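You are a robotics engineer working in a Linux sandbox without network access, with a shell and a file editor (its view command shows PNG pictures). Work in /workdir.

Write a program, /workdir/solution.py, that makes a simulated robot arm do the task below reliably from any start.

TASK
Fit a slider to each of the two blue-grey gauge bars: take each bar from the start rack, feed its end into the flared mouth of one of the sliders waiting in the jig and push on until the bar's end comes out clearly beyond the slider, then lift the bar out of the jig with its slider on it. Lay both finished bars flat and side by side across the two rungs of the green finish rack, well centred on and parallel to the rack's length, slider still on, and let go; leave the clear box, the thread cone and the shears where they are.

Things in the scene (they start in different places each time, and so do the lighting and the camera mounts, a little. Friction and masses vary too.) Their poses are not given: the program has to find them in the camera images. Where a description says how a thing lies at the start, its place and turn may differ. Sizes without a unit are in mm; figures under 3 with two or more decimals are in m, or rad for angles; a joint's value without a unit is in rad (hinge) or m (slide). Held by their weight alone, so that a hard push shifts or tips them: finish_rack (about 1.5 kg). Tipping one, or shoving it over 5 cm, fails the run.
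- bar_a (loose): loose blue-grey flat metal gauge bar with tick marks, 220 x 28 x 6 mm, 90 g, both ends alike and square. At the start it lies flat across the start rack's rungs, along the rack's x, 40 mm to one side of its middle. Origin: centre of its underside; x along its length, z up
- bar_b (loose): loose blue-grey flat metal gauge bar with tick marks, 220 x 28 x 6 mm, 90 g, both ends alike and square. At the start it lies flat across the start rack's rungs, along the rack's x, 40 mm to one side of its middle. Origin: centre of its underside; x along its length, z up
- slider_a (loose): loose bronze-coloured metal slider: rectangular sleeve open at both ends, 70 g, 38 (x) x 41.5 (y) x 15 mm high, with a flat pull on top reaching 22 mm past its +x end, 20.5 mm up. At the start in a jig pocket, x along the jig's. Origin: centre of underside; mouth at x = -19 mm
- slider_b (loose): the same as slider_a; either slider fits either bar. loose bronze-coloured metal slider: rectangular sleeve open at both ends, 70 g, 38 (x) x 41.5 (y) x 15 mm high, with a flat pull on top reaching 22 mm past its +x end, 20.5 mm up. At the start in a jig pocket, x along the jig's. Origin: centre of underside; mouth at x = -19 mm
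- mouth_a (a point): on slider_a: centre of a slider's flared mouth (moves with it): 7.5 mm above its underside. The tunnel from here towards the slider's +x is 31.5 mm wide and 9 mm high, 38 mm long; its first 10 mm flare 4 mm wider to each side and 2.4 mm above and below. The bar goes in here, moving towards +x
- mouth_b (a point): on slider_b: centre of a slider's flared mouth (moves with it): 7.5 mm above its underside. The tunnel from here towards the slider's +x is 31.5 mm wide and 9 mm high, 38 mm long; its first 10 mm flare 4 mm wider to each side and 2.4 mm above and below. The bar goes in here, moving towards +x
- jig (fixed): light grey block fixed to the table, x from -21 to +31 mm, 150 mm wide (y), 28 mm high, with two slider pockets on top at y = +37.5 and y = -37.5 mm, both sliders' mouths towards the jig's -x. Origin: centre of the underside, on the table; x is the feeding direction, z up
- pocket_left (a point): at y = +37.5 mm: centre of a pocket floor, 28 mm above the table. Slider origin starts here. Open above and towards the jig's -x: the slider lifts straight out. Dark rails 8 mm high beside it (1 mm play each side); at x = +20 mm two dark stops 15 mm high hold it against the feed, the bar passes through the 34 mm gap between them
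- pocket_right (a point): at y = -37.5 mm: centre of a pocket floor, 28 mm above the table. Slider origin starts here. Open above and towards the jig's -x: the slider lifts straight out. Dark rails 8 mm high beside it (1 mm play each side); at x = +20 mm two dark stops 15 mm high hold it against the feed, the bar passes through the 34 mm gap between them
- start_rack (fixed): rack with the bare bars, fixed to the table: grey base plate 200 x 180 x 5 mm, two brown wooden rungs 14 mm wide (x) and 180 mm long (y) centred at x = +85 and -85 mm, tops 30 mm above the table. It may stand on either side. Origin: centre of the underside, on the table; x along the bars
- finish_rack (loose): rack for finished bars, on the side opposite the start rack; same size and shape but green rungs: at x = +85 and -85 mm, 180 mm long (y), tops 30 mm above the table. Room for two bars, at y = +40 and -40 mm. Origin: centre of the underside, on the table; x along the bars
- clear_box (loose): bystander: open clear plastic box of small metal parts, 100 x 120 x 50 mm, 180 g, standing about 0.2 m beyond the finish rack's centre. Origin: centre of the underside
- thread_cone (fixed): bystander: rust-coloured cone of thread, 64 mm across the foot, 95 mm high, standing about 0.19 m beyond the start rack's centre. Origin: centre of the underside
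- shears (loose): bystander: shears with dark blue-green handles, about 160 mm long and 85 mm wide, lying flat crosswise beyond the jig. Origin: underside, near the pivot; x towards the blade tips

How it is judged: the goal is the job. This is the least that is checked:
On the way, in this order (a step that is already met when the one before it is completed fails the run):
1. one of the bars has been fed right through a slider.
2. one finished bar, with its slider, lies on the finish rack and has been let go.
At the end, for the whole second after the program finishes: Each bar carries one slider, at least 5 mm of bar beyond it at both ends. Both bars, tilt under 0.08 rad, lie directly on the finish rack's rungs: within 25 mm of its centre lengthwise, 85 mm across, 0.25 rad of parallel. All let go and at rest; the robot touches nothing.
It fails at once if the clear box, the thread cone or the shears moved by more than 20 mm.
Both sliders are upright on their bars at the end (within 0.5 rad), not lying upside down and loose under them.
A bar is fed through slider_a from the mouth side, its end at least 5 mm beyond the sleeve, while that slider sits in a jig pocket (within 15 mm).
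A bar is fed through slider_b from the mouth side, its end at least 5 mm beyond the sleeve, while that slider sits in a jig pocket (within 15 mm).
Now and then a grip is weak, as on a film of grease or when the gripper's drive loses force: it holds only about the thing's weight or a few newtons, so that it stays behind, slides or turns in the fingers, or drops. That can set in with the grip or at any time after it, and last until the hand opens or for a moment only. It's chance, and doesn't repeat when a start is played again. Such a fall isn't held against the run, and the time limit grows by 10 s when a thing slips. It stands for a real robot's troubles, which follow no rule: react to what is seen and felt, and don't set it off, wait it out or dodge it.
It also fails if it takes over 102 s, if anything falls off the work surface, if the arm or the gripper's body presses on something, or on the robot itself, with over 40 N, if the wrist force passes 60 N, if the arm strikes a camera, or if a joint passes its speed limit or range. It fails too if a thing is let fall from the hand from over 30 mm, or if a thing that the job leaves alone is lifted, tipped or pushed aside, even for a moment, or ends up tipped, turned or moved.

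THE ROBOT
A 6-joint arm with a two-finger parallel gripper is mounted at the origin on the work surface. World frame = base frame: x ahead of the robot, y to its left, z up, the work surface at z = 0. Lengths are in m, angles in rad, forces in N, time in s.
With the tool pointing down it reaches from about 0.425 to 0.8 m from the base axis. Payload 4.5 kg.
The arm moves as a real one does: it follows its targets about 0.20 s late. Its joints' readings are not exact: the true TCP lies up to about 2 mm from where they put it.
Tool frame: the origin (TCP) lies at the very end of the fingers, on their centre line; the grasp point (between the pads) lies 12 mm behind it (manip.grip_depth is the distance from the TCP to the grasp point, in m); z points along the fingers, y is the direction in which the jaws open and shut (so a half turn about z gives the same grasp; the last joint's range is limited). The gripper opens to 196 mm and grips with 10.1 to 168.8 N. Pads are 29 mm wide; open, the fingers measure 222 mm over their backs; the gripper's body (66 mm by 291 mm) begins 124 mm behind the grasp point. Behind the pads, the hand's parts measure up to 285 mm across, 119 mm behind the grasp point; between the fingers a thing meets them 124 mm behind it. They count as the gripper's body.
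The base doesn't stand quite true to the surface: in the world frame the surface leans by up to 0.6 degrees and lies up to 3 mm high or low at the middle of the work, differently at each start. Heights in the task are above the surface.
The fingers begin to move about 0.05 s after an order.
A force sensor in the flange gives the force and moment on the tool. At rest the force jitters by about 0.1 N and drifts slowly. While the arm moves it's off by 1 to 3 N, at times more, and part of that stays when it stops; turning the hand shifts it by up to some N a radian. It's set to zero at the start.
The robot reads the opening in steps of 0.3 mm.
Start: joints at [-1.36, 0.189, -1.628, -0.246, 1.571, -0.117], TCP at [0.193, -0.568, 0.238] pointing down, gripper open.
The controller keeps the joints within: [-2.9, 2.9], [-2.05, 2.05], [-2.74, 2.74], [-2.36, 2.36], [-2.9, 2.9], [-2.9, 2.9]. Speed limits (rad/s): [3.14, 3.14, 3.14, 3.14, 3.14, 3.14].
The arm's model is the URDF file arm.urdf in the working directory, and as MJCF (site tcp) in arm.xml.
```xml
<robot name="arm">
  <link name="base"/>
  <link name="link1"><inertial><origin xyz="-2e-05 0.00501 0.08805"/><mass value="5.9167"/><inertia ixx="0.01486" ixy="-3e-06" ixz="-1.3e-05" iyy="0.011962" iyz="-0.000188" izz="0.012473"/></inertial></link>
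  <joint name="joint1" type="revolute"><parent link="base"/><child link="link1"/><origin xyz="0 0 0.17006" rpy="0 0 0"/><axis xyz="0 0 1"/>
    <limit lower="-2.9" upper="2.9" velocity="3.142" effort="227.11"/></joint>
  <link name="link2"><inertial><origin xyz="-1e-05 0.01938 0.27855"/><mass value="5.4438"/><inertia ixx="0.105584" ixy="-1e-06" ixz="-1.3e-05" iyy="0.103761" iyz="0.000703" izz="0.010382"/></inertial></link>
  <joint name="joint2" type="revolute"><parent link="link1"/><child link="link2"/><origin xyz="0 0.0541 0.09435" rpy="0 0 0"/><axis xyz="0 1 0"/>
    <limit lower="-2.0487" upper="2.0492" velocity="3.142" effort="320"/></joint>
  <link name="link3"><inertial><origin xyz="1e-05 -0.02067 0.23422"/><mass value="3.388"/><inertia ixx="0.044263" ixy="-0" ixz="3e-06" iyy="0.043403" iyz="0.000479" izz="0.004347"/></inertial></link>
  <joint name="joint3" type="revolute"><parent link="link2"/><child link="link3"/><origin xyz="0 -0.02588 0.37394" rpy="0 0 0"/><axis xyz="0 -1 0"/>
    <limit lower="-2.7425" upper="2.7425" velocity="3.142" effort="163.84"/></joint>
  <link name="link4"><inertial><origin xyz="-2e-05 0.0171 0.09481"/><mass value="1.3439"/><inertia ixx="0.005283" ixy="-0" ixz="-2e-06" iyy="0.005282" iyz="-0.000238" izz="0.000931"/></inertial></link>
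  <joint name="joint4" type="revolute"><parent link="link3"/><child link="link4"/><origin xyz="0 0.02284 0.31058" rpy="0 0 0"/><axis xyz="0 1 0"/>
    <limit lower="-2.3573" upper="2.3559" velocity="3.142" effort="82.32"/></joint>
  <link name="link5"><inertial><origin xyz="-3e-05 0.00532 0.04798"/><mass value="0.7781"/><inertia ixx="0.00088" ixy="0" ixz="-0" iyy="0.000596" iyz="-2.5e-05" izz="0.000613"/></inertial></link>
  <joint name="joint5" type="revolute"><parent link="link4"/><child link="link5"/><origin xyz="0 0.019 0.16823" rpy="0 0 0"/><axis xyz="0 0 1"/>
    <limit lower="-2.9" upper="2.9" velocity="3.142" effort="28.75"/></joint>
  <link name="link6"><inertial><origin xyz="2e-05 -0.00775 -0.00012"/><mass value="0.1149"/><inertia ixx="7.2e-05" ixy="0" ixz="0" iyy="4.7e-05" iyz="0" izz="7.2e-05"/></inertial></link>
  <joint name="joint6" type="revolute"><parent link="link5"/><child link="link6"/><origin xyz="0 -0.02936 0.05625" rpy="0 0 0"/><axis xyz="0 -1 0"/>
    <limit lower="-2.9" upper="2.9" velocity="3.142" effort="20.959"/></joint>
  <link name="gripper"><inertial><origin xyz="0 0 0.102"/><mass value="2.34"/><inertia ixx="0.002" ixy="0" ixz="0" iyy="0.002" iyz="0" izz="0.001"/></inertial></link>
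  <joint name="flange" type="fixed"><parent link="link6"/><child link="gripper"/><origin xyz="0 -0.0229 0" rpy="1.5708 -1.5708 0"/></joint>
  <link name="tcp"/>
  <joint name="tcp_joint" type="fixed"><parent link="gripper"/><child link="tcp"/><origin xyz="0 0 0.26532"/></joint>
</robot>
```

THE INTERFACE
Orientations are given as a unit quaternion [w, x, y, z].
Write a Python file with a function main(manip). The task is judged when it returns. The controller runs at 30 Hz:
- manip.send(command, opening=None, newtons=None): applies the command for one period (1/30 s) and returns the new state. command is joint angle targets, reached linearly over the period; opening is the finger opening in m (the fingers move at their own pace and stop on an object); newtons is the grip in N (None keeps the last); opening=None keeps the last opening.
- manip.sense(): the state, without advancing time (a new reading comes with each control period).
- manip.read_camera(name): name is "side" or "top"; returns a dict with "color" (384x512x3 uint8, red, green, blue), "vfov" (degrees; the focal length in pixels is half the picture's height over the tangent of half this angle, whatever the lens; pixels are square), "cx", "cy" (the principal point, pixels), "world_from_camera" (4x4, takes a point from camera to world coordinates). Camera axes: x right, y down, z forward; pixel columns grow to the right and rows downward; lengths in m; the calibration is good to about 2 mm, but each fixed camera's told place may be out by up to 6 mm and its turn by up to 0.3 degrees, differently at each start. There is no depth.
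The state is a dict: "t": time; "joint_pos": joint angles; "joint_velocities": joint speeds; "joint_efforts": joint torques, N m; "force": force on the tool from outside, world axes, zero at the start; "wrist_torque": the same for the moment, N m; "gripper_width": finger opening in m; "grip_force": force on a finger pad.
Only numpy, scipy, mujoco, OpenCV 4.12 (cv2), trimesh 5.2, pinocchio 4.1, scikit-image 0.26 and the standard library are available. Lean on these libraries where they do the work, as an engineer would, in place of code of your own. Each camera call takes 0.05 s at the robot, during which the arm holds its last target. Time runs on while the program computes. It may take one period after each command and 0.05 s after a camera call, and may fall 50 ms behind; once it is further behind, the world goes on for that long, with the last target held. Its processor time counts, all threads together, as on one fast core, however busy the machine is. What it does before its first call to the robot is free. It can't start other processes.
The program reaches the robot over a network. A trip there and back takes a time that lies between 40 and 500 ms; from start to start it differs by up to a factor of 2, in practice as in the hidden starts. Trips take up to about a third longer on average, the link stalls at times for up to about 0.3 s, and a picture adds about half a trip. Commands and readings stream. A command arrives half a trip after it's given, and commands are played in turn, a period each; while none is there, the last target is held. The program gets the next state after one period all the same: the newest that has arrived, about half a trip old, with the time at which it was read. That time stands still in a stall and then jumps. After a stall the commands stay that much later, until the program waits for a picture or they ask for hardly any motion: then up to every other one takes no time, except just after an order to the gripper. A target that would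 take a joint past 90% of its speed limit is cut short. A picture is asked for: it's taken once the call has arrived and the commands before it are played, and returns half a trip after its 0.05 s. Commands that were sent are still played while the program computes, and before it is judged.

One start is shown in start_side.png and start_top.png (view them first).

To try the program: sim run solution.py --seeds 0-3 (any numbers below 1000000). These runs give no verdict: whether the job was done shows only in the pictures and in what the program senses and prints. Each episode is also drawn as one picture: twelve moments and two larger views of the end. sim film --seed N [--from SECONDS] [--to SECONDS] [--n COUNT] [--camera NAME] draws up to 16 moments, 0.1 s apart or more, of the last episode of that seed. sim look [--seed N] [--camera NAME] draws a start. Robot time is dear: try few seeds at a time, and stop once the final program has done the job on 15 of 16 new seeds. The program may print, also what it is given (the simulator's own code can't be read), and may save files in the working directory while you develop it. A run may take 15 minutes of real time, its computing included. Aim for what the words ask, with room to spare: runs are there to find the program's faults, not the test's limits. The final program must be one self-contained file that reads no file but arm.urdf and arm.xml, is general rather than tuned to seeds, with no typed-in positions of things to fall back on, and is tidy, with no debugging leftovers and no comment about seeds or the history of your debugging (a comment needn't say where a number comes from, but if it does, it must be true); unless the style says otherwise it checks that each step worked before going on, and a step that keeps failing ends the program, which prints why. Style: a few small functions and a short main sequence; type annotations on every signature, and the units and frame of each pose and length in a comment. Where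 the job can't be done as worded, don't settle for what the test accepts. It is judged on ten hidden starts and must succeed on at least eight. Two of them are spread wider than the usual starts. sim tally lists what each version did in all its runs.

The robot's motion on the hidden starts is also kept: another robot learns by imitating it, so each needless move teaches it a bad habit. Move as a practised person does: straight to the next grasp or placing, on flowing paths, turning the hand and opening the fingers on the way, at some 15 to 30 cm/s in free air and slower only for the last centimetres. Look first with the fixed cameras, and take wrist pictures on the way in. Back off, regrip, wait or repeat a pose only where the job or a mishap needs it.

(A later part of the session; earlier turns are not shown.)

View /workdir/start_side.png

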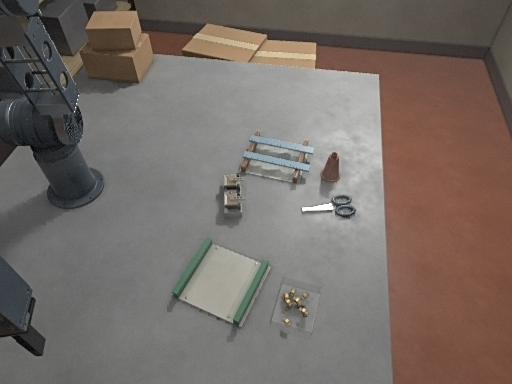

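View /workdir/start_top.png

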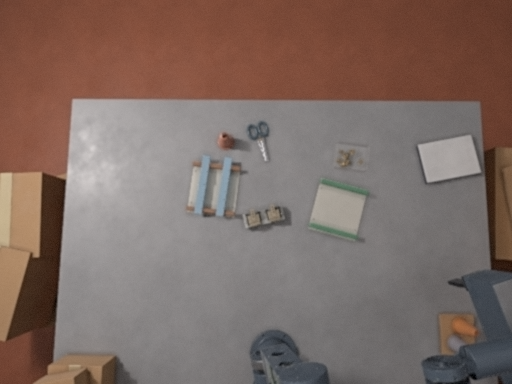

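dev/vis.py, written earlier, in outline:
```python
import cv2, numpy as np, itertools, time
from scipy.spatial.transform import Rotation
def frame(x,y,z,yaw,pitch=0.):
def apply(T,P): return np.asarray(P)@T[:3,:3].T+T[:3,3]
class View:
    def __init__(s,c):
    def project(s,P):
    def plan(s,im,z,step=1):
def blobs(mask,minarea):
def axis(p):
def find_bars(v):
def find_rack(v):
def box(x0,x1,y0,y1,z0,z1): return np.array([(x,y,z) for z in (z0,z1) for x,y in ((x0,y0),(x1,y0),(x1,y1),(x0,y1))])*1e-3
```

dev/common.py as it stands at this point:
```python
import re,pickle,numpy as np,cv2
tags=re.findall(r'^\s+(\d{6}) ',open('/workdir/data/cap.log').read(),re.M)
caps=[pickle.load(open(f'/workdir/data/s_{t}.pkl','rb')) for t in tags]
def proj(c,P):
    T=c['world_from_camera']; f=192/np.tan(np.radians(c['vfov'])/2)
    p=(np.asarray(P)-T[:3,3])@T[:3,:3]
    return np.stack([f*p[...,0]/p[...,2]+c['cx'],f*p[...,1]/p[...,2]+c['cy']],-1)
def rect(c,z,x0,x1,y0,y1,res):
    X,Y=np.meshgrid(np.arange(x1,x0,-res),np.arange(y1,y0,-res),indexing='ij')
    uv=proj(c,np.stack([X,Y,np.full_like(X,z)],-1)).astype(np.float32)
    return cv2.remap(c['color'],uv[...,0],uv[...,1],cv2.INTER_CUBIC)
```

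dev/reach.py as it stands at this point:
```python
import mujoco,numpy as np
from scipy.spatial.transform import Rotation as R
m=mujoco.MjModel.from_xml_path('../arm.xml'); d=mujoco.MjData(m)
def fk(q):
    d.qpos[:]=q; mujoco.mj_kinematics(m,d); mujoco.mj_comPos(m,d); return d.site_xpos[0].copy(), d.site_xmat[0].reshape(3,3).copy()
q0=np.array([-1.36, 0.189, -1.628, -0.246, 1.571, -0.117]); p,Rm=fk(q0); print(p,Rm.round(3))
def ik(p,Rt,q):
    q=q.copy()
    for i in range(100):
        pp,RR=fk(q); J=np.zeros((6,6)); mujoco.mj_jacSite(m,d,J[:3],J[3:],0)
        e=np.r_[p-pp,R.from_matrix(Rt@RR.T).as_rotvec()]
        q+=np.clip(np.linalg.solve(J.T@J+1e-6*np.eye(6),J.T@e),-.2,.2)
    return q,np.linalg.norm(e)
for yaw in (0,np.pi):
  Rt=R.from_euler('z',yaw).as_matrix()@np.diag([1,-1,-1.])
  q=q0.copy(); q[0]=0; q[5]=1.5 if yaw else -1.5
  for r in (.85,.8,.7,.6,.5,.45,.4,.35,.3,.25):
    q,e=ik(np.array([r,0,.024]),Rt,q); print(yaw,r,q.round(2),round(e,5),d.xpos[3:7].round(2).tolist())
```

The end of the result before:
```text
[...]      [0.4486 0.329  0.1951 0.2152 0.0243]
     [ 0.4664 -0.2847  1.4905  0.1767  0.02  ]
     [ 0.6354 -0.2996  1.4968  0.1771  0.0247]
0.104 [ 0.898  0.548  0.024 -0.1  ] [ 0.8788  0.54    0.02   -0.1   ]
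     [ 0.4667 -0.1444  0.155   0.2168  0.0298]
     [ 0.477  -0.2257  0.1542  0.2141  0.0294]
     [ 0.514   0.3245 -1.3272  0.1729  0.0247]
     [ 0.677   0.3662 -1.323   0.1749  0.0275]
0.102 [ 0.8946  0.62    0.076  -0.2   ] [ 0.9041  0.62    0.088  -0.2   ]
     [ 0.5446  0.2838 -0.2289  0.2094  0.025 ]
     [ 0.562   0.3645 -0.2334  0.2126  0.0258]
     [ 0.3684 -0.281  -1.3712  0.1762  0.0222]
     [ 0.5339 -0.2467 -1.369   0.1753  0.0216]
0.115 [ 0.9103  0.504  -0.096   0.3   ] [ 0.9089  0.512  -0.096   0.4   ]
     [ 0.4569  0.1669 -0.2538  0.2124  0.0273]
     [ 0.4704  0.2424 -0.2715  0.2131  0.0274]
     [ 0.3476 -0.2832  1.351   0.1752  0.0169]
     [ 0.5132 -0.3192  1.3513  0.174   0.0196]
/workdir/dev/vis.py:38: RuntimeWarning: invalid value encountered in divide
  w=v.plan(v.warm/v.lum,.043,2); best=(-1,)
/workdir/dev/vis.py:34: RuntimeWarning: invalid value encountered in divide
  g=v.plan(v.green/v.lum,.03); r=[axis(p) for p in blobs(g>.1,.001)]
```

```bash
cd /workdir/dev; cat > fit.py <<'E'
from vis import *
SS=8
def jig_model(p=None):
    pw,px0,bw,fx,rx0,rw,sx1,sy1,bx1=p if p is not None else (6.5,-4,20.75,-9,-12,26,26,27,19)
    parts=[(box(-21,31,-75,75,0,28),0)]
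    for y in (37.5,-37.5):
        parts+=[(box(rx0,19,y+21.75,y+rw,28,36),1),(box(20,sx1,y+17,y+sy1,28,43),1),
                (box(-19,fx,y-20.75,y+20.75,28,43),2),(box(fx,bx1,y-bw,y+bw,28,43),2),(box(px0,41,y-pw,y+pw,46,48.5),2),
                (box(rx0,19,y-rw,y-21.75,28,36),1),(box(20,sx1,y-sy1,y-17,28,43),1)]
    return parts
def render(v,parts,T,lo,shape,blur):
    lab=np.zeros((shape[0]*SS,shape[1]*SS),np.uint8)
    for b,k in parts:
        uv=np.round(((v.project(apply(T,b))-lo+.5)*SS-.5)*16).astype(np.int32)
        cv2.fillConvexPoly(lab,cv2.convexHull(uv),2*k+1,cv2.LINE_8,4)
        cv2.fillConvexPoly(lab,uv[4:],2*k+2,cv2.LINE_8,4)
    n=2*max(k for _,k in parts)+2
    cov=[cv2.GaussianBlur(cv2.resize(cv2.compare(lab,i,cv2.CMP_EQ),shape[::-1],interpolation=cv2.INTER_AREA).astype(np.float32)/255,(0,0),blur).ravel() for i in range(1,n+1)]
    return np.stack(cov+[np.ones_like(cov[0])],1)
def fit(v,parts,p,blur,pre=0,its=5,dbg=None):
    p=np.array(p,float); uv=v.project(apply(frame(p[0],p[1],0,p[2]),np.vstack([b for b,_ in parts])))
    lo=np.floor(uv.min(0)).astype(int)-4; hi=np.ceil(uv.max(0)).astype(int)+5; shape=tuple((hi-lo)[::-1])
    w=cv2.GaussianBlur(v.warm,(0,0),pre) if pre else v.warm
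    y=w[lo[1]:hi[1],lo[0]:hi[0]].ravel()
    R=lambda p:render(v,parts,frame(p[0],p[1],0,p[2]),lo,shape,blur)
    h=np.array([.001,.001,.02])
    for it in range(its):
        A=R(p); m=cv2.dilate((A[:,:-1].sum(1)>.2).reshape(shape).astype(np.uint8),np.ones((5,5))).ravel()>0
        c=np.linalg.solve(A[m].T@A[m]+1e-2*np.eye(A.shape[1]),A[m].T@y[m])
        J=np.stack([(R(p+e)-R(p-e))@c/2 for e in np.diag(h)],1)
        B=np.c_[J,A][m]; d=np.linalg.solve(B.T@B+1e-2*np.diag([0]*3+[1]*A.shape[1]),B.T@y[m])[:3]
        p+=np.clip(d,-4,4)*h
    r=(y-A@c)*m
    if dbg is not None: dbg.append([x.reshape(shape) for x in (y,A@c,r)])
    return p,np.sqrt((r**2).sum()/m.sum())/c[5],c
if __name__=='__main__':
    from common import caps
    np.set_printoptions(precision=4,suppress=True,linewidth=200)
    dbg=[];res=[]
    for c in caps:
        t=View(c['top']); s=View(c['side']); j=find_jig(t)[1:]
        t0=time.time(); a,ra,ca=fit(t,jig_model(),j,1.1,dbg=dbg); dt=time.time()-t0
        b,rb,cb=fit(s,jig_model(),a,1.0,pre=.7,its=8,dbg=dbg); res.append((a,b))
        print(round(dt,2),a,(b-a)*1000,round(ra,3),round(rb,3),ca.round(2))
    import pickle; pickle.dump(res,open('../data/jigs.pkl','wb'))
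    tiles=[np.hstack([cv2.resize((128+x*400).clip(0,255).astype(np.uint8),(330,330),interpolation=cv2.INTER_NEAREST) for x in d]) for d in dbg[:10]]
    cv2.imwrite('../pics/z.png',np.vstack([np.hstack(tiles[2*i:2*i+2]) for i in range(5)]))
    # mean pictures in the jig's frame
    out=[]
    for k,(n,z) in enumerate((('top',.043),('side',.043),('side',.0485))):
        acc=0
        for c,r in zip(caps,res):
            v=View(c[n]); p=r[min(k,1)]
            g=np.stack(np.meshgrid(np.arange(-.04,.06,.0002),np.arange(.1,-.1,-.0002)),-1)
            uv=v.project(apply(frame(p[0],p[1],0,p[2]),np.dstack([g,np.full(g.shape[:2],z)]))).astype(np.float32)
            acc=acc+cv2.remap(v.rgb,uv,None,cv2.INTER_CUBIC)/12
        im=(acc*150).clip(0,255).astype(np.uint8); im[::50,::5]=(255,0,0); im[::5,::50]=(255,0,0); out.append(im)
    cv2.imwrite('../pics/z2.png',np.hstack(out)[...,::-1])
E
OMP_NUM_THREADS=1 python fit.py 2>/dev/null
```

View /workdir/pics/z.png

View /workdir/pics/z2.png

```text
0.11 [0.5519 0.1008 0.5275] [-9.3143  1.4413  5.7422] 0.062 0.099 [ 0.08  0.04 -0.1   0.09  0.14  0.21  0.01]
0.08 [ 0.6469 -0.0579  0.076 ] [  7.1012 -14.3657 -15.0911] 0.066 0.087 [0.05 0.01 0.01 0.09 0.04 0.19 0.01]
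0.07 [ 0.5408 -0.1052 -0.0592] [-0.4707  1.1778  7.5684] 0.068 0.09 [ 0.05  0.02 -0.07  0.08  0.07  0.2   0.01]
0.07 [0.502  0.0722 0.0464] [ 3.7928 -1.952  -5.5194] 0.063 0.077 [ 0.09  0.05 -0.11  0.08  0.1   0.21  0.01]
0.07 [ 0.6751 -0.0836  0.1307] [ 1.7699  1.0092 -3.8622] 0.061 0.08 [0.06 0.05 0.   0.1  0.11 0.21 0.01]
0.07 [ 0.5859 -0.1209  0.1605] [ 1.4986 -1.0206 -0.0094] 0.062 0.084 [0.04 0.03 0.03 0.1  0.07 0.21 0.01]
0.07 [ 0.5346  0.0314 -0.1103] [  2.0523   8.7884 -18.4442] 0.074 0.086 [ 0.11  0.02 -0.2   0.07  0.09  0.17  0.01]
0.08 [ 0.6274 -0.0164  0.2135] [-4.1252  4.828  -0.5134] 0.06 0.089 [ 0.04  0.04 -0.04  0.08  0.12  0.2   0.01]
0.08 [ 0.6075 -0.0735 -0.2496] [-2.3975 -3.8499 -2.0114] 0.06 0.075 [ 0.07  0.05 -0.05  0.1   0.14  0.22  0.01]
0.07 [ 0.5496  0.0233 -0.0785] [-11.2452  -0.0118 -10.0842] 0.089 0.103 [ 0.1  -0.   -0.09  0.08  0.14  0.17  0.01]
0.08 [ 0.62    0.0785 -0.2459] [-3.0276 11.4836  6.2945] 0.062 0.08 [ 0.06  0.04 -0.06  0.08  0.06  0.2   0.01]
0.08 [ 0.5033 -0.0938  0.3168] [ 8.5438  0.5992 -2.8626] 0.077 0.088 [-0.05  0.01 -0.    0.09  0.04  0.17  0.01]
```

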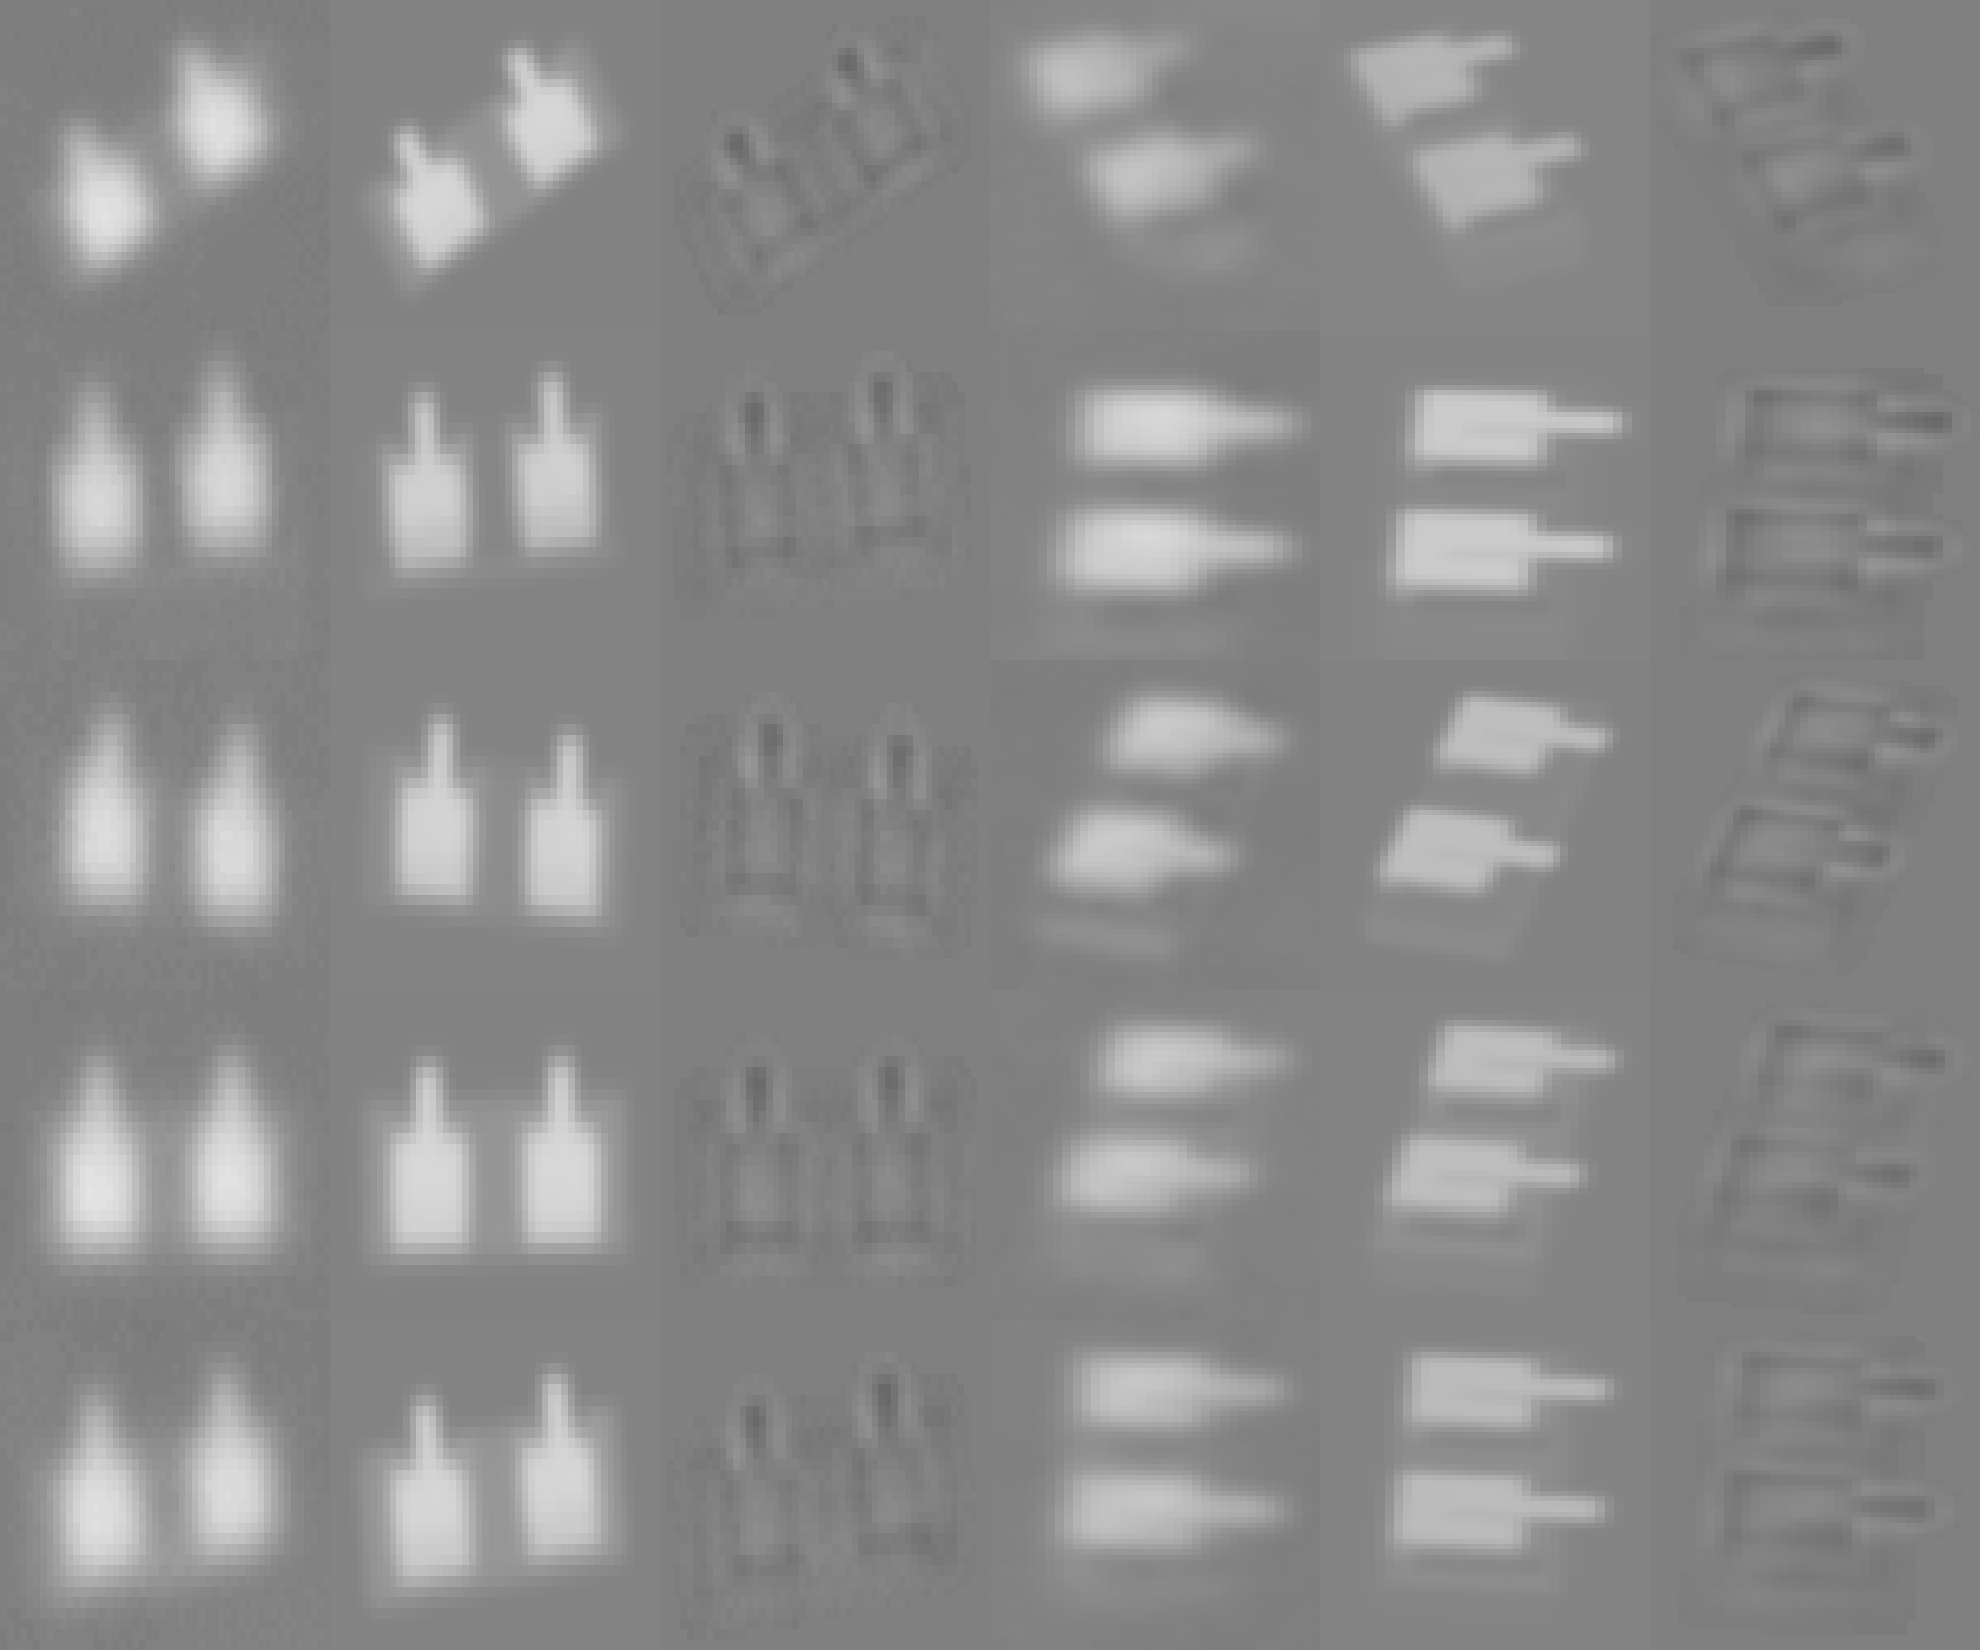

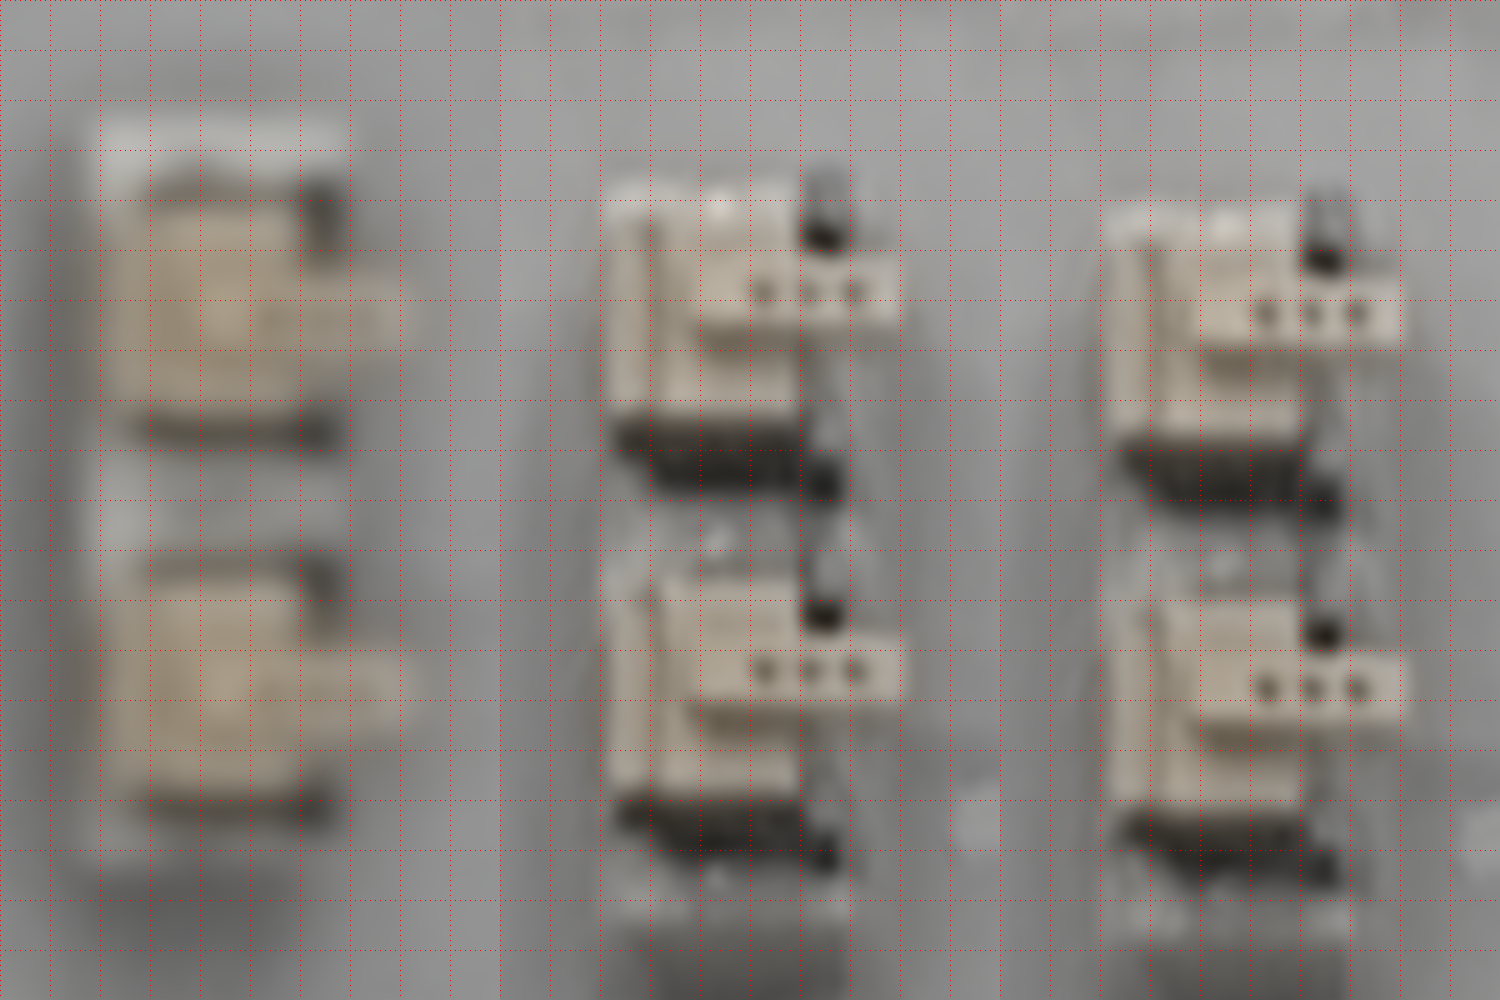

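```bash
cd /workdir/dev; cat > spy.py <<'E'

# ---- development wrapper: records everything the program sends and receives
import pickle as _pk
class _Spy:
    def __init__(s,m): s.m=m; s.grip_depth=m.grip_depth; s.log=[]; s.pics=[]
    def send(s,q,opening=None,newtons=None):
        st=s.m.send(q,opening,newtons); s.log.append((np.array(q),opening,newtons,st)); return st
    def sense(s): return s.m.sense()
    def read_camera(s,n):
        c=s.m.read_camera(n); s.pics.append((n,len(s.log),s.m.sense(),c)); return c
_main=main
def main(manip):
    spy=_Spy(manip)
    try: _main(spy)
    finally:
        tag='%06d'%(abs(spy.pics[0][3]['world_from_camera'][0,3])*1e6)
        _pk.dump((spy.log,spy.pics),open(f'/workdir/data/r_{tag}.pkl','wb')); print('log',tag)
E
python - <<'E'
v=open('vis.py').read().split("if __name__")[0]; f=open('fit.py').read().split("if __name__")[0].replace('from vis import *','')
open('exp1.py','w').write(v+f+'''
import mujoco
class Arm:
    def __init__(s,manip):
        s.manip=manip; s.m=mujoco.MjModel.from_xml_path('arm.xml'); s.d=mujoco.MjData(s.m)
        s.state=manip.sense(); s.q=np.array(s.state['joint_pos']); p,R=s.fk(s.q)
        s.pose=np.r_[p-R[:,2]*manip.grip_depth,np.arctan2(R[1,0],R[0,0]),0]
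    def fk(s,q):
        s.d.qpos[:]=q; mujoco.mj_kinematics(s.m,s.d); mujoco.mj_comPos(s.m,s.d); return s.d.site_xpos[0].copy(),s.d.site_xmat[0].reshape(3,3).copy()
    def step(s,pose,opening=None,newtons=None):
        Rt=frame(*pose)[:3,:3]@np.diag([1,-1,-1.]); pt=pose[:3]+Rt[:,2]*s.manip.grip_depth; J=np.zeros((6,6))
        for i in range(3):
            p,R=s.fk(s.q); mujoco.mj_jacSite(s.m,s.d,J[:3],J[3:],0)
            s.q=s.q+np.linalg.solve(J,np.r_[pt-p,Rotation.from_matrix(Rt@R.T).as_rotvec()])
        s.pose=np.array(pose); s.state=s.manip.send(s.q,opening,newtons)
    def glide(s,*legs,opening=None):
        pol=lambda p:np.r_[np.hypot(*p[:2]),np.arctan2(p[1],p[0]),p[2:]]
        pts=[pol(s.pose)]; 
        for p,v in legs:
            a,b=pts[-1],pol(p); d=b-a; L=max(np.linalg.norm([d[0],d[1]*(a[0]+b[0])/2,d[2]])/v,abs(d[3])/1.2)
            pts+=list(np.linspace(a,b,int(np.ceil(L*30))+1)[1:])
        w=np.hanning(15)[1:-1]; w/=w.sum(); P=np.pad(np.array(pts),((11,12),(0,0)),'edge')
        P=np.stack([np.convolve(c,w,'valid') for c in P.T],1)
        for p in P: s.step(np.r_[p[0]*np.cos(p[1]),p[0]*np.sin(p[1]),p[2:]],opening); opening=None
    def hold(s,n,opening=None,newtons=None):
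        for i in range(n): s.step(s.pose,opening,newtons); opening=None
def main(manip):
    np.set_printoptions(precision=4,suppress=True)
    top=View(manip.read_camera('top')); side=View(manip.read_camera('side')); arm=Arm(manip)
    j,_,_=fit(top,jig_model(),find_jig(top)[1:],1.7); j2,_,_=fit(side,jig_model(),j,1.7,its=8); print(j,j2)
    j=(j+j2)/2
    bars=sorted(find_bars(top),key=lambda b:abs(b[0][1]-j[1])); c,yaw,_=bars[0]; sg=-np.sign(c[1]-j[1])
    r=find_rack(top); rc=(r[0][0]+r[1][0])/2; d=r[1][0]-r[0][0]; ry=np.arctan(d[1]/d[0])
    J=frame(j[0],j[1],0,j[2]); pre=apply(J,[-.147,sg*.0375,.0355]); lean=np.clip((.42-np.hypot(*pre[:2]))/.33,0,.4); print('lean',lean,pre)
    P=lambda p,y,dz=0:np.r_[p[0],p[1],p[2]+dz,y,lean]
    g=np.r_[c,.033]
    arm.glide((P(g,yaw,.09),.27),(P(g,yaw,.02),.2),(P(g,yaw),.08),opening=.064); arm.hold(6)
    arm.hold(20,0.0,20); manip.read_camera('top'); manip.read_camera('side')
    arm.glide((P(g,yaw,.075),.2),(P(pre,j[2],.075),.25),(P(pre,j[2]),.15)); arm.hold(20)
    manip.read_camera('top'); manip.read_camera('side')
    f0=arm.state['force']; x=np.array([np.cos(j[2]),np.sin(j[2]),0]); s=0
    while s<.104:
        s+=.0007; arm.step(P(pre+x*s,j[2]))
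        if np.linalg.norm(arm.state['force']-f0)>12: print('blocked',s,arm.state['force']-f0); arm.hold(15); manip.read_camera('top'); manip.read_camera('side'); return
    arm.hold(15); manip.read_camera('top'); manip.read_camera('side')
    e=pre+x*s; pl=apply(frame(*rc,0,ry),[0,sg*.04,.033])
    arm.glide((P(e,j[2],.05),.12),(P(pl,ry,.05),.25),(P(pl,ry,.008),.12)); arm.hold(15); f0=arm.state['force']
    manip.read_camera('top'); manip.read_camera('side')
    for i in range(50):
        arm.step(arm.pose-[0,0,.0003,0,0])
        if arm.state['force'][2]-f0[2]>3: break
    arm.hold(15); arm.hold(15,.056); arm.glide((P(pl,ry,.1),.2)); arm.hold(10)
    manip.read_camera('top'); manip.read_camera('side')
'''+open('spy.py').read())
E
cd ..; sim run dev/exp1.py --seeds 2
```

```text
seed 2: ran (26.12 s, 0.19 s of it while the program computed)
  peaks (forces smoothed over 0.04 s; joint_speed as a share of its limit): {'wrist_N': 14.19, 'joint_speed': 0.24}
  printed:
    [ 0.5413 -0.1054 -0.0553] [ 0.5404 -0.1041 -0.0488]
    lean 0.01659334882173271 [ 0.3921 -0.1345  0.0355]
    log 412780
seed 2 drawn, picture: /workdir/pics/film_14_2.png
1 run
```

View /workdir/pics/film_14_2.png

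```bash
cd /workdir/dev; python -c "import matplotlib; print(matplotlib.__version__)"; cat > plot.py <<'E'
import sys,pickle,numpy as np,cv2,mujoco
m=mujoco.MjModel.from_xml_path('/workdir/arm.xml'); d=mujoco.MjData(m)
def fk(q):
    d.qpos[:]=q; mujoco.mj_kinematics(m,d); R=d.site_xmat[0].reshape(3,3); return np.r_[d.site_xpos[0]-R[:,2]*.0115,np.arctan2(R[1,0],R[0,0])]
def load(tag):
    log,pics=pickle.load(open(f'/workdir/data/r_{tag}.pkl','rb'))
    D={k:np.array([l[3][k] for l in log]) for k in log[0][3]}
    D['cmd']=np.array([fk(l[0]) for l in log]); D['pos']=np.array([fk(q) for q in D['joint_pos']]); D['log']=log
    return D,pics
def panel(t,Y,name,W=1800,H=200,lim=None):
    Y=np.asarray(Y).reshape(len(t),-1); im=np.full((H,W,3),255,np.uint8); lo,hi=lim or (Y.min(),Y.max()+1e-9)
    X=(t-t[0])/(t[-1]-t[0])*(W-70)+65
    for s in range(int(np.ceil(t[0])),int(t[-1])+1):
        x=int((s-t[0])/(t[-1]-t[0])*(W-70)+65); cv2.line(im,(x,0),(x,H),(225,)*3); cv2.putText(im,str(s),(x,H-3),0,.4,(0,0,0))
    for v in np.linspace(lo,hi,5):
        y=int(H-15-(v-lo)/(hi-lo)*(H-30)); cv2.line(im,(60,y),(W,y),(225,)*3); cv2.putText(im,'%.3g'%v,(0,y+4),0,.4,(0,0,0))
    for y,c in zip(Y.T,[(0,0,220),(0,160,0),(220,0,0),(0,150,200),(160,0,160),(0,0,0)]):
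        cv2.polylines(im,[np.c_[X,H-15-(y.clip(lo,hi)-lo)/(hi-lo)*(H-30)].astype(np.int32)],False,c,1,cv2.LINE_AA)
    cv2.putText(im,name,(70,14),0,.5,(0,0,0)); return im
if __name__=='__main__':
    D,pics=load(sys.argv[1]); t=D['t']; k=np.ones(len(t),bool)
    if len(sys.argv)>2: k=(t>float(sys.argv[2]))&(t<float(sys.argv[3]))
    t=t[k]
    P=[panel(t,D['pos'][k,:2],'xy'),panel(t,np.c_[D['pos'][k,2],D['cmd'][k,2]]*1e3,'z, cmd z'),panel(t,(D['pos']-D['cmd'])[k,:3]*1e3,'pos-cmd mm',lim=(-4,4)),panel(t,D['force'][k],'force'),panel(t,D['wrist_torque'][k],'torque'),panel(t,np.c_[D['gripper_width'][k]*1e3,D['grip_force'][k]],'width, grip',lim=(0,70))]
    cv2.imwrite('/workdir/pics/z.png',np.vstack(P))
E
python plot.py 412780; python - <<'E'
from plot import *
from common import proj
D,pics=load('412780'); T=[]
for n,i,st,c in pics[2:]:
    u,v=proj(c,fk(st['joint_pos'])[:3]).astype(int); T.append(cv2.resize(cv2.getRectSubPix(c['color'],(130,130),(float(u),float(v))),None,fx=3,fy=3,interpolation=cv2.INTER_CUBIC))
cv2.imwrite('../pics/z2.png',np.vstack([np.hstack(T[0::2]),np.hstack(T[1::2])])[...,::-1])
E
```

View /workdir/pics/z.png

View /workdir/pics/z2.png

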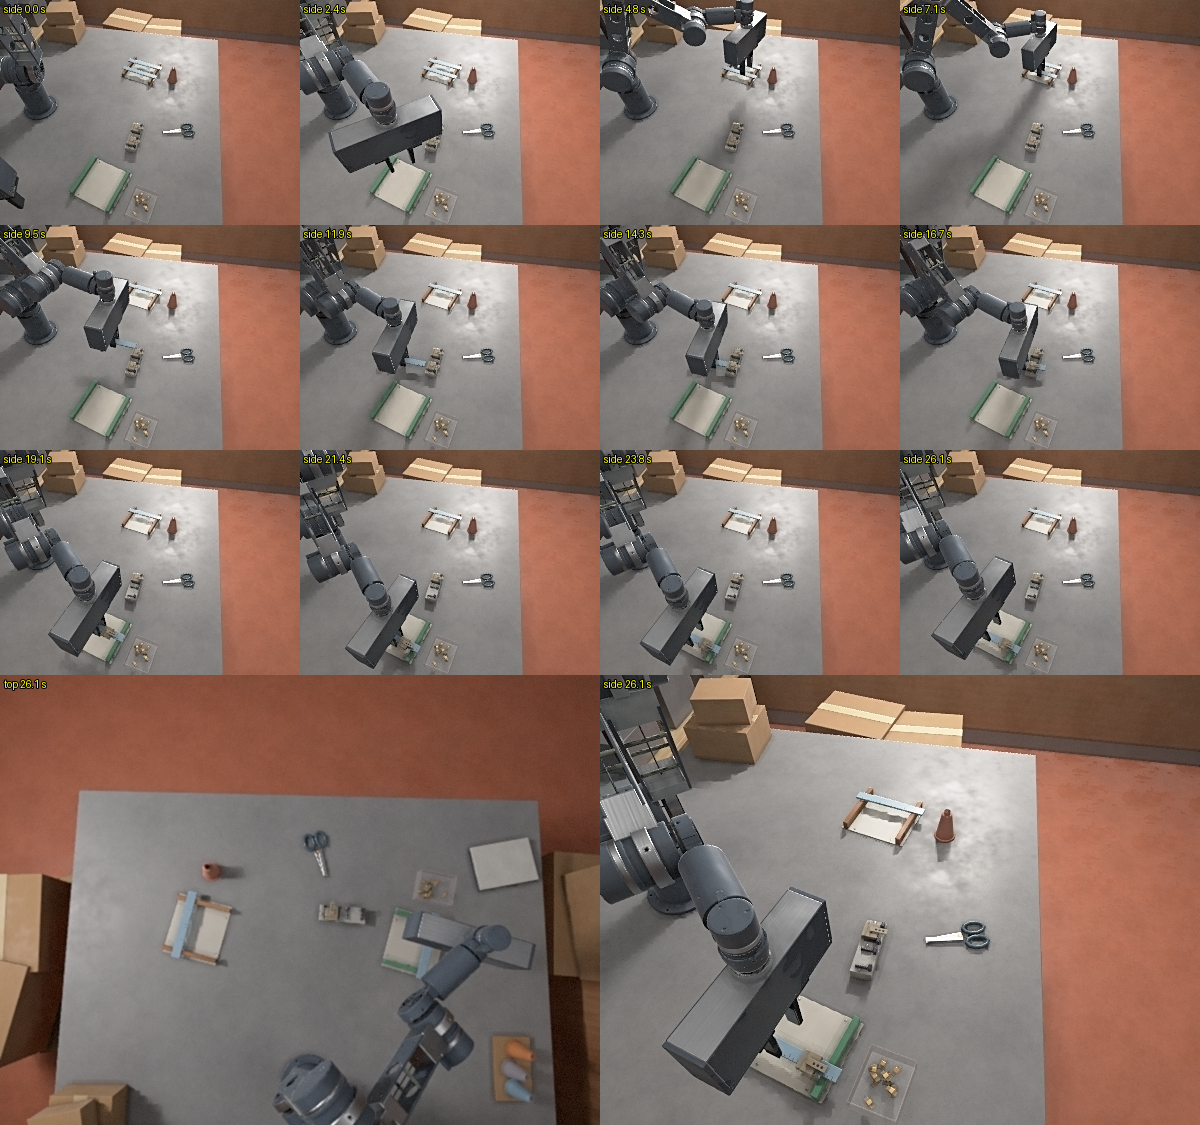

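```text
Traceback (most recent call last):
  File "<string>", line 1, in <module>
    import matplotlib; print(matplotlib.__version__)
    ^^^^^^^^^^^^^^^^^
ModuleNotFoundError: No module named 'matplotlib'
```

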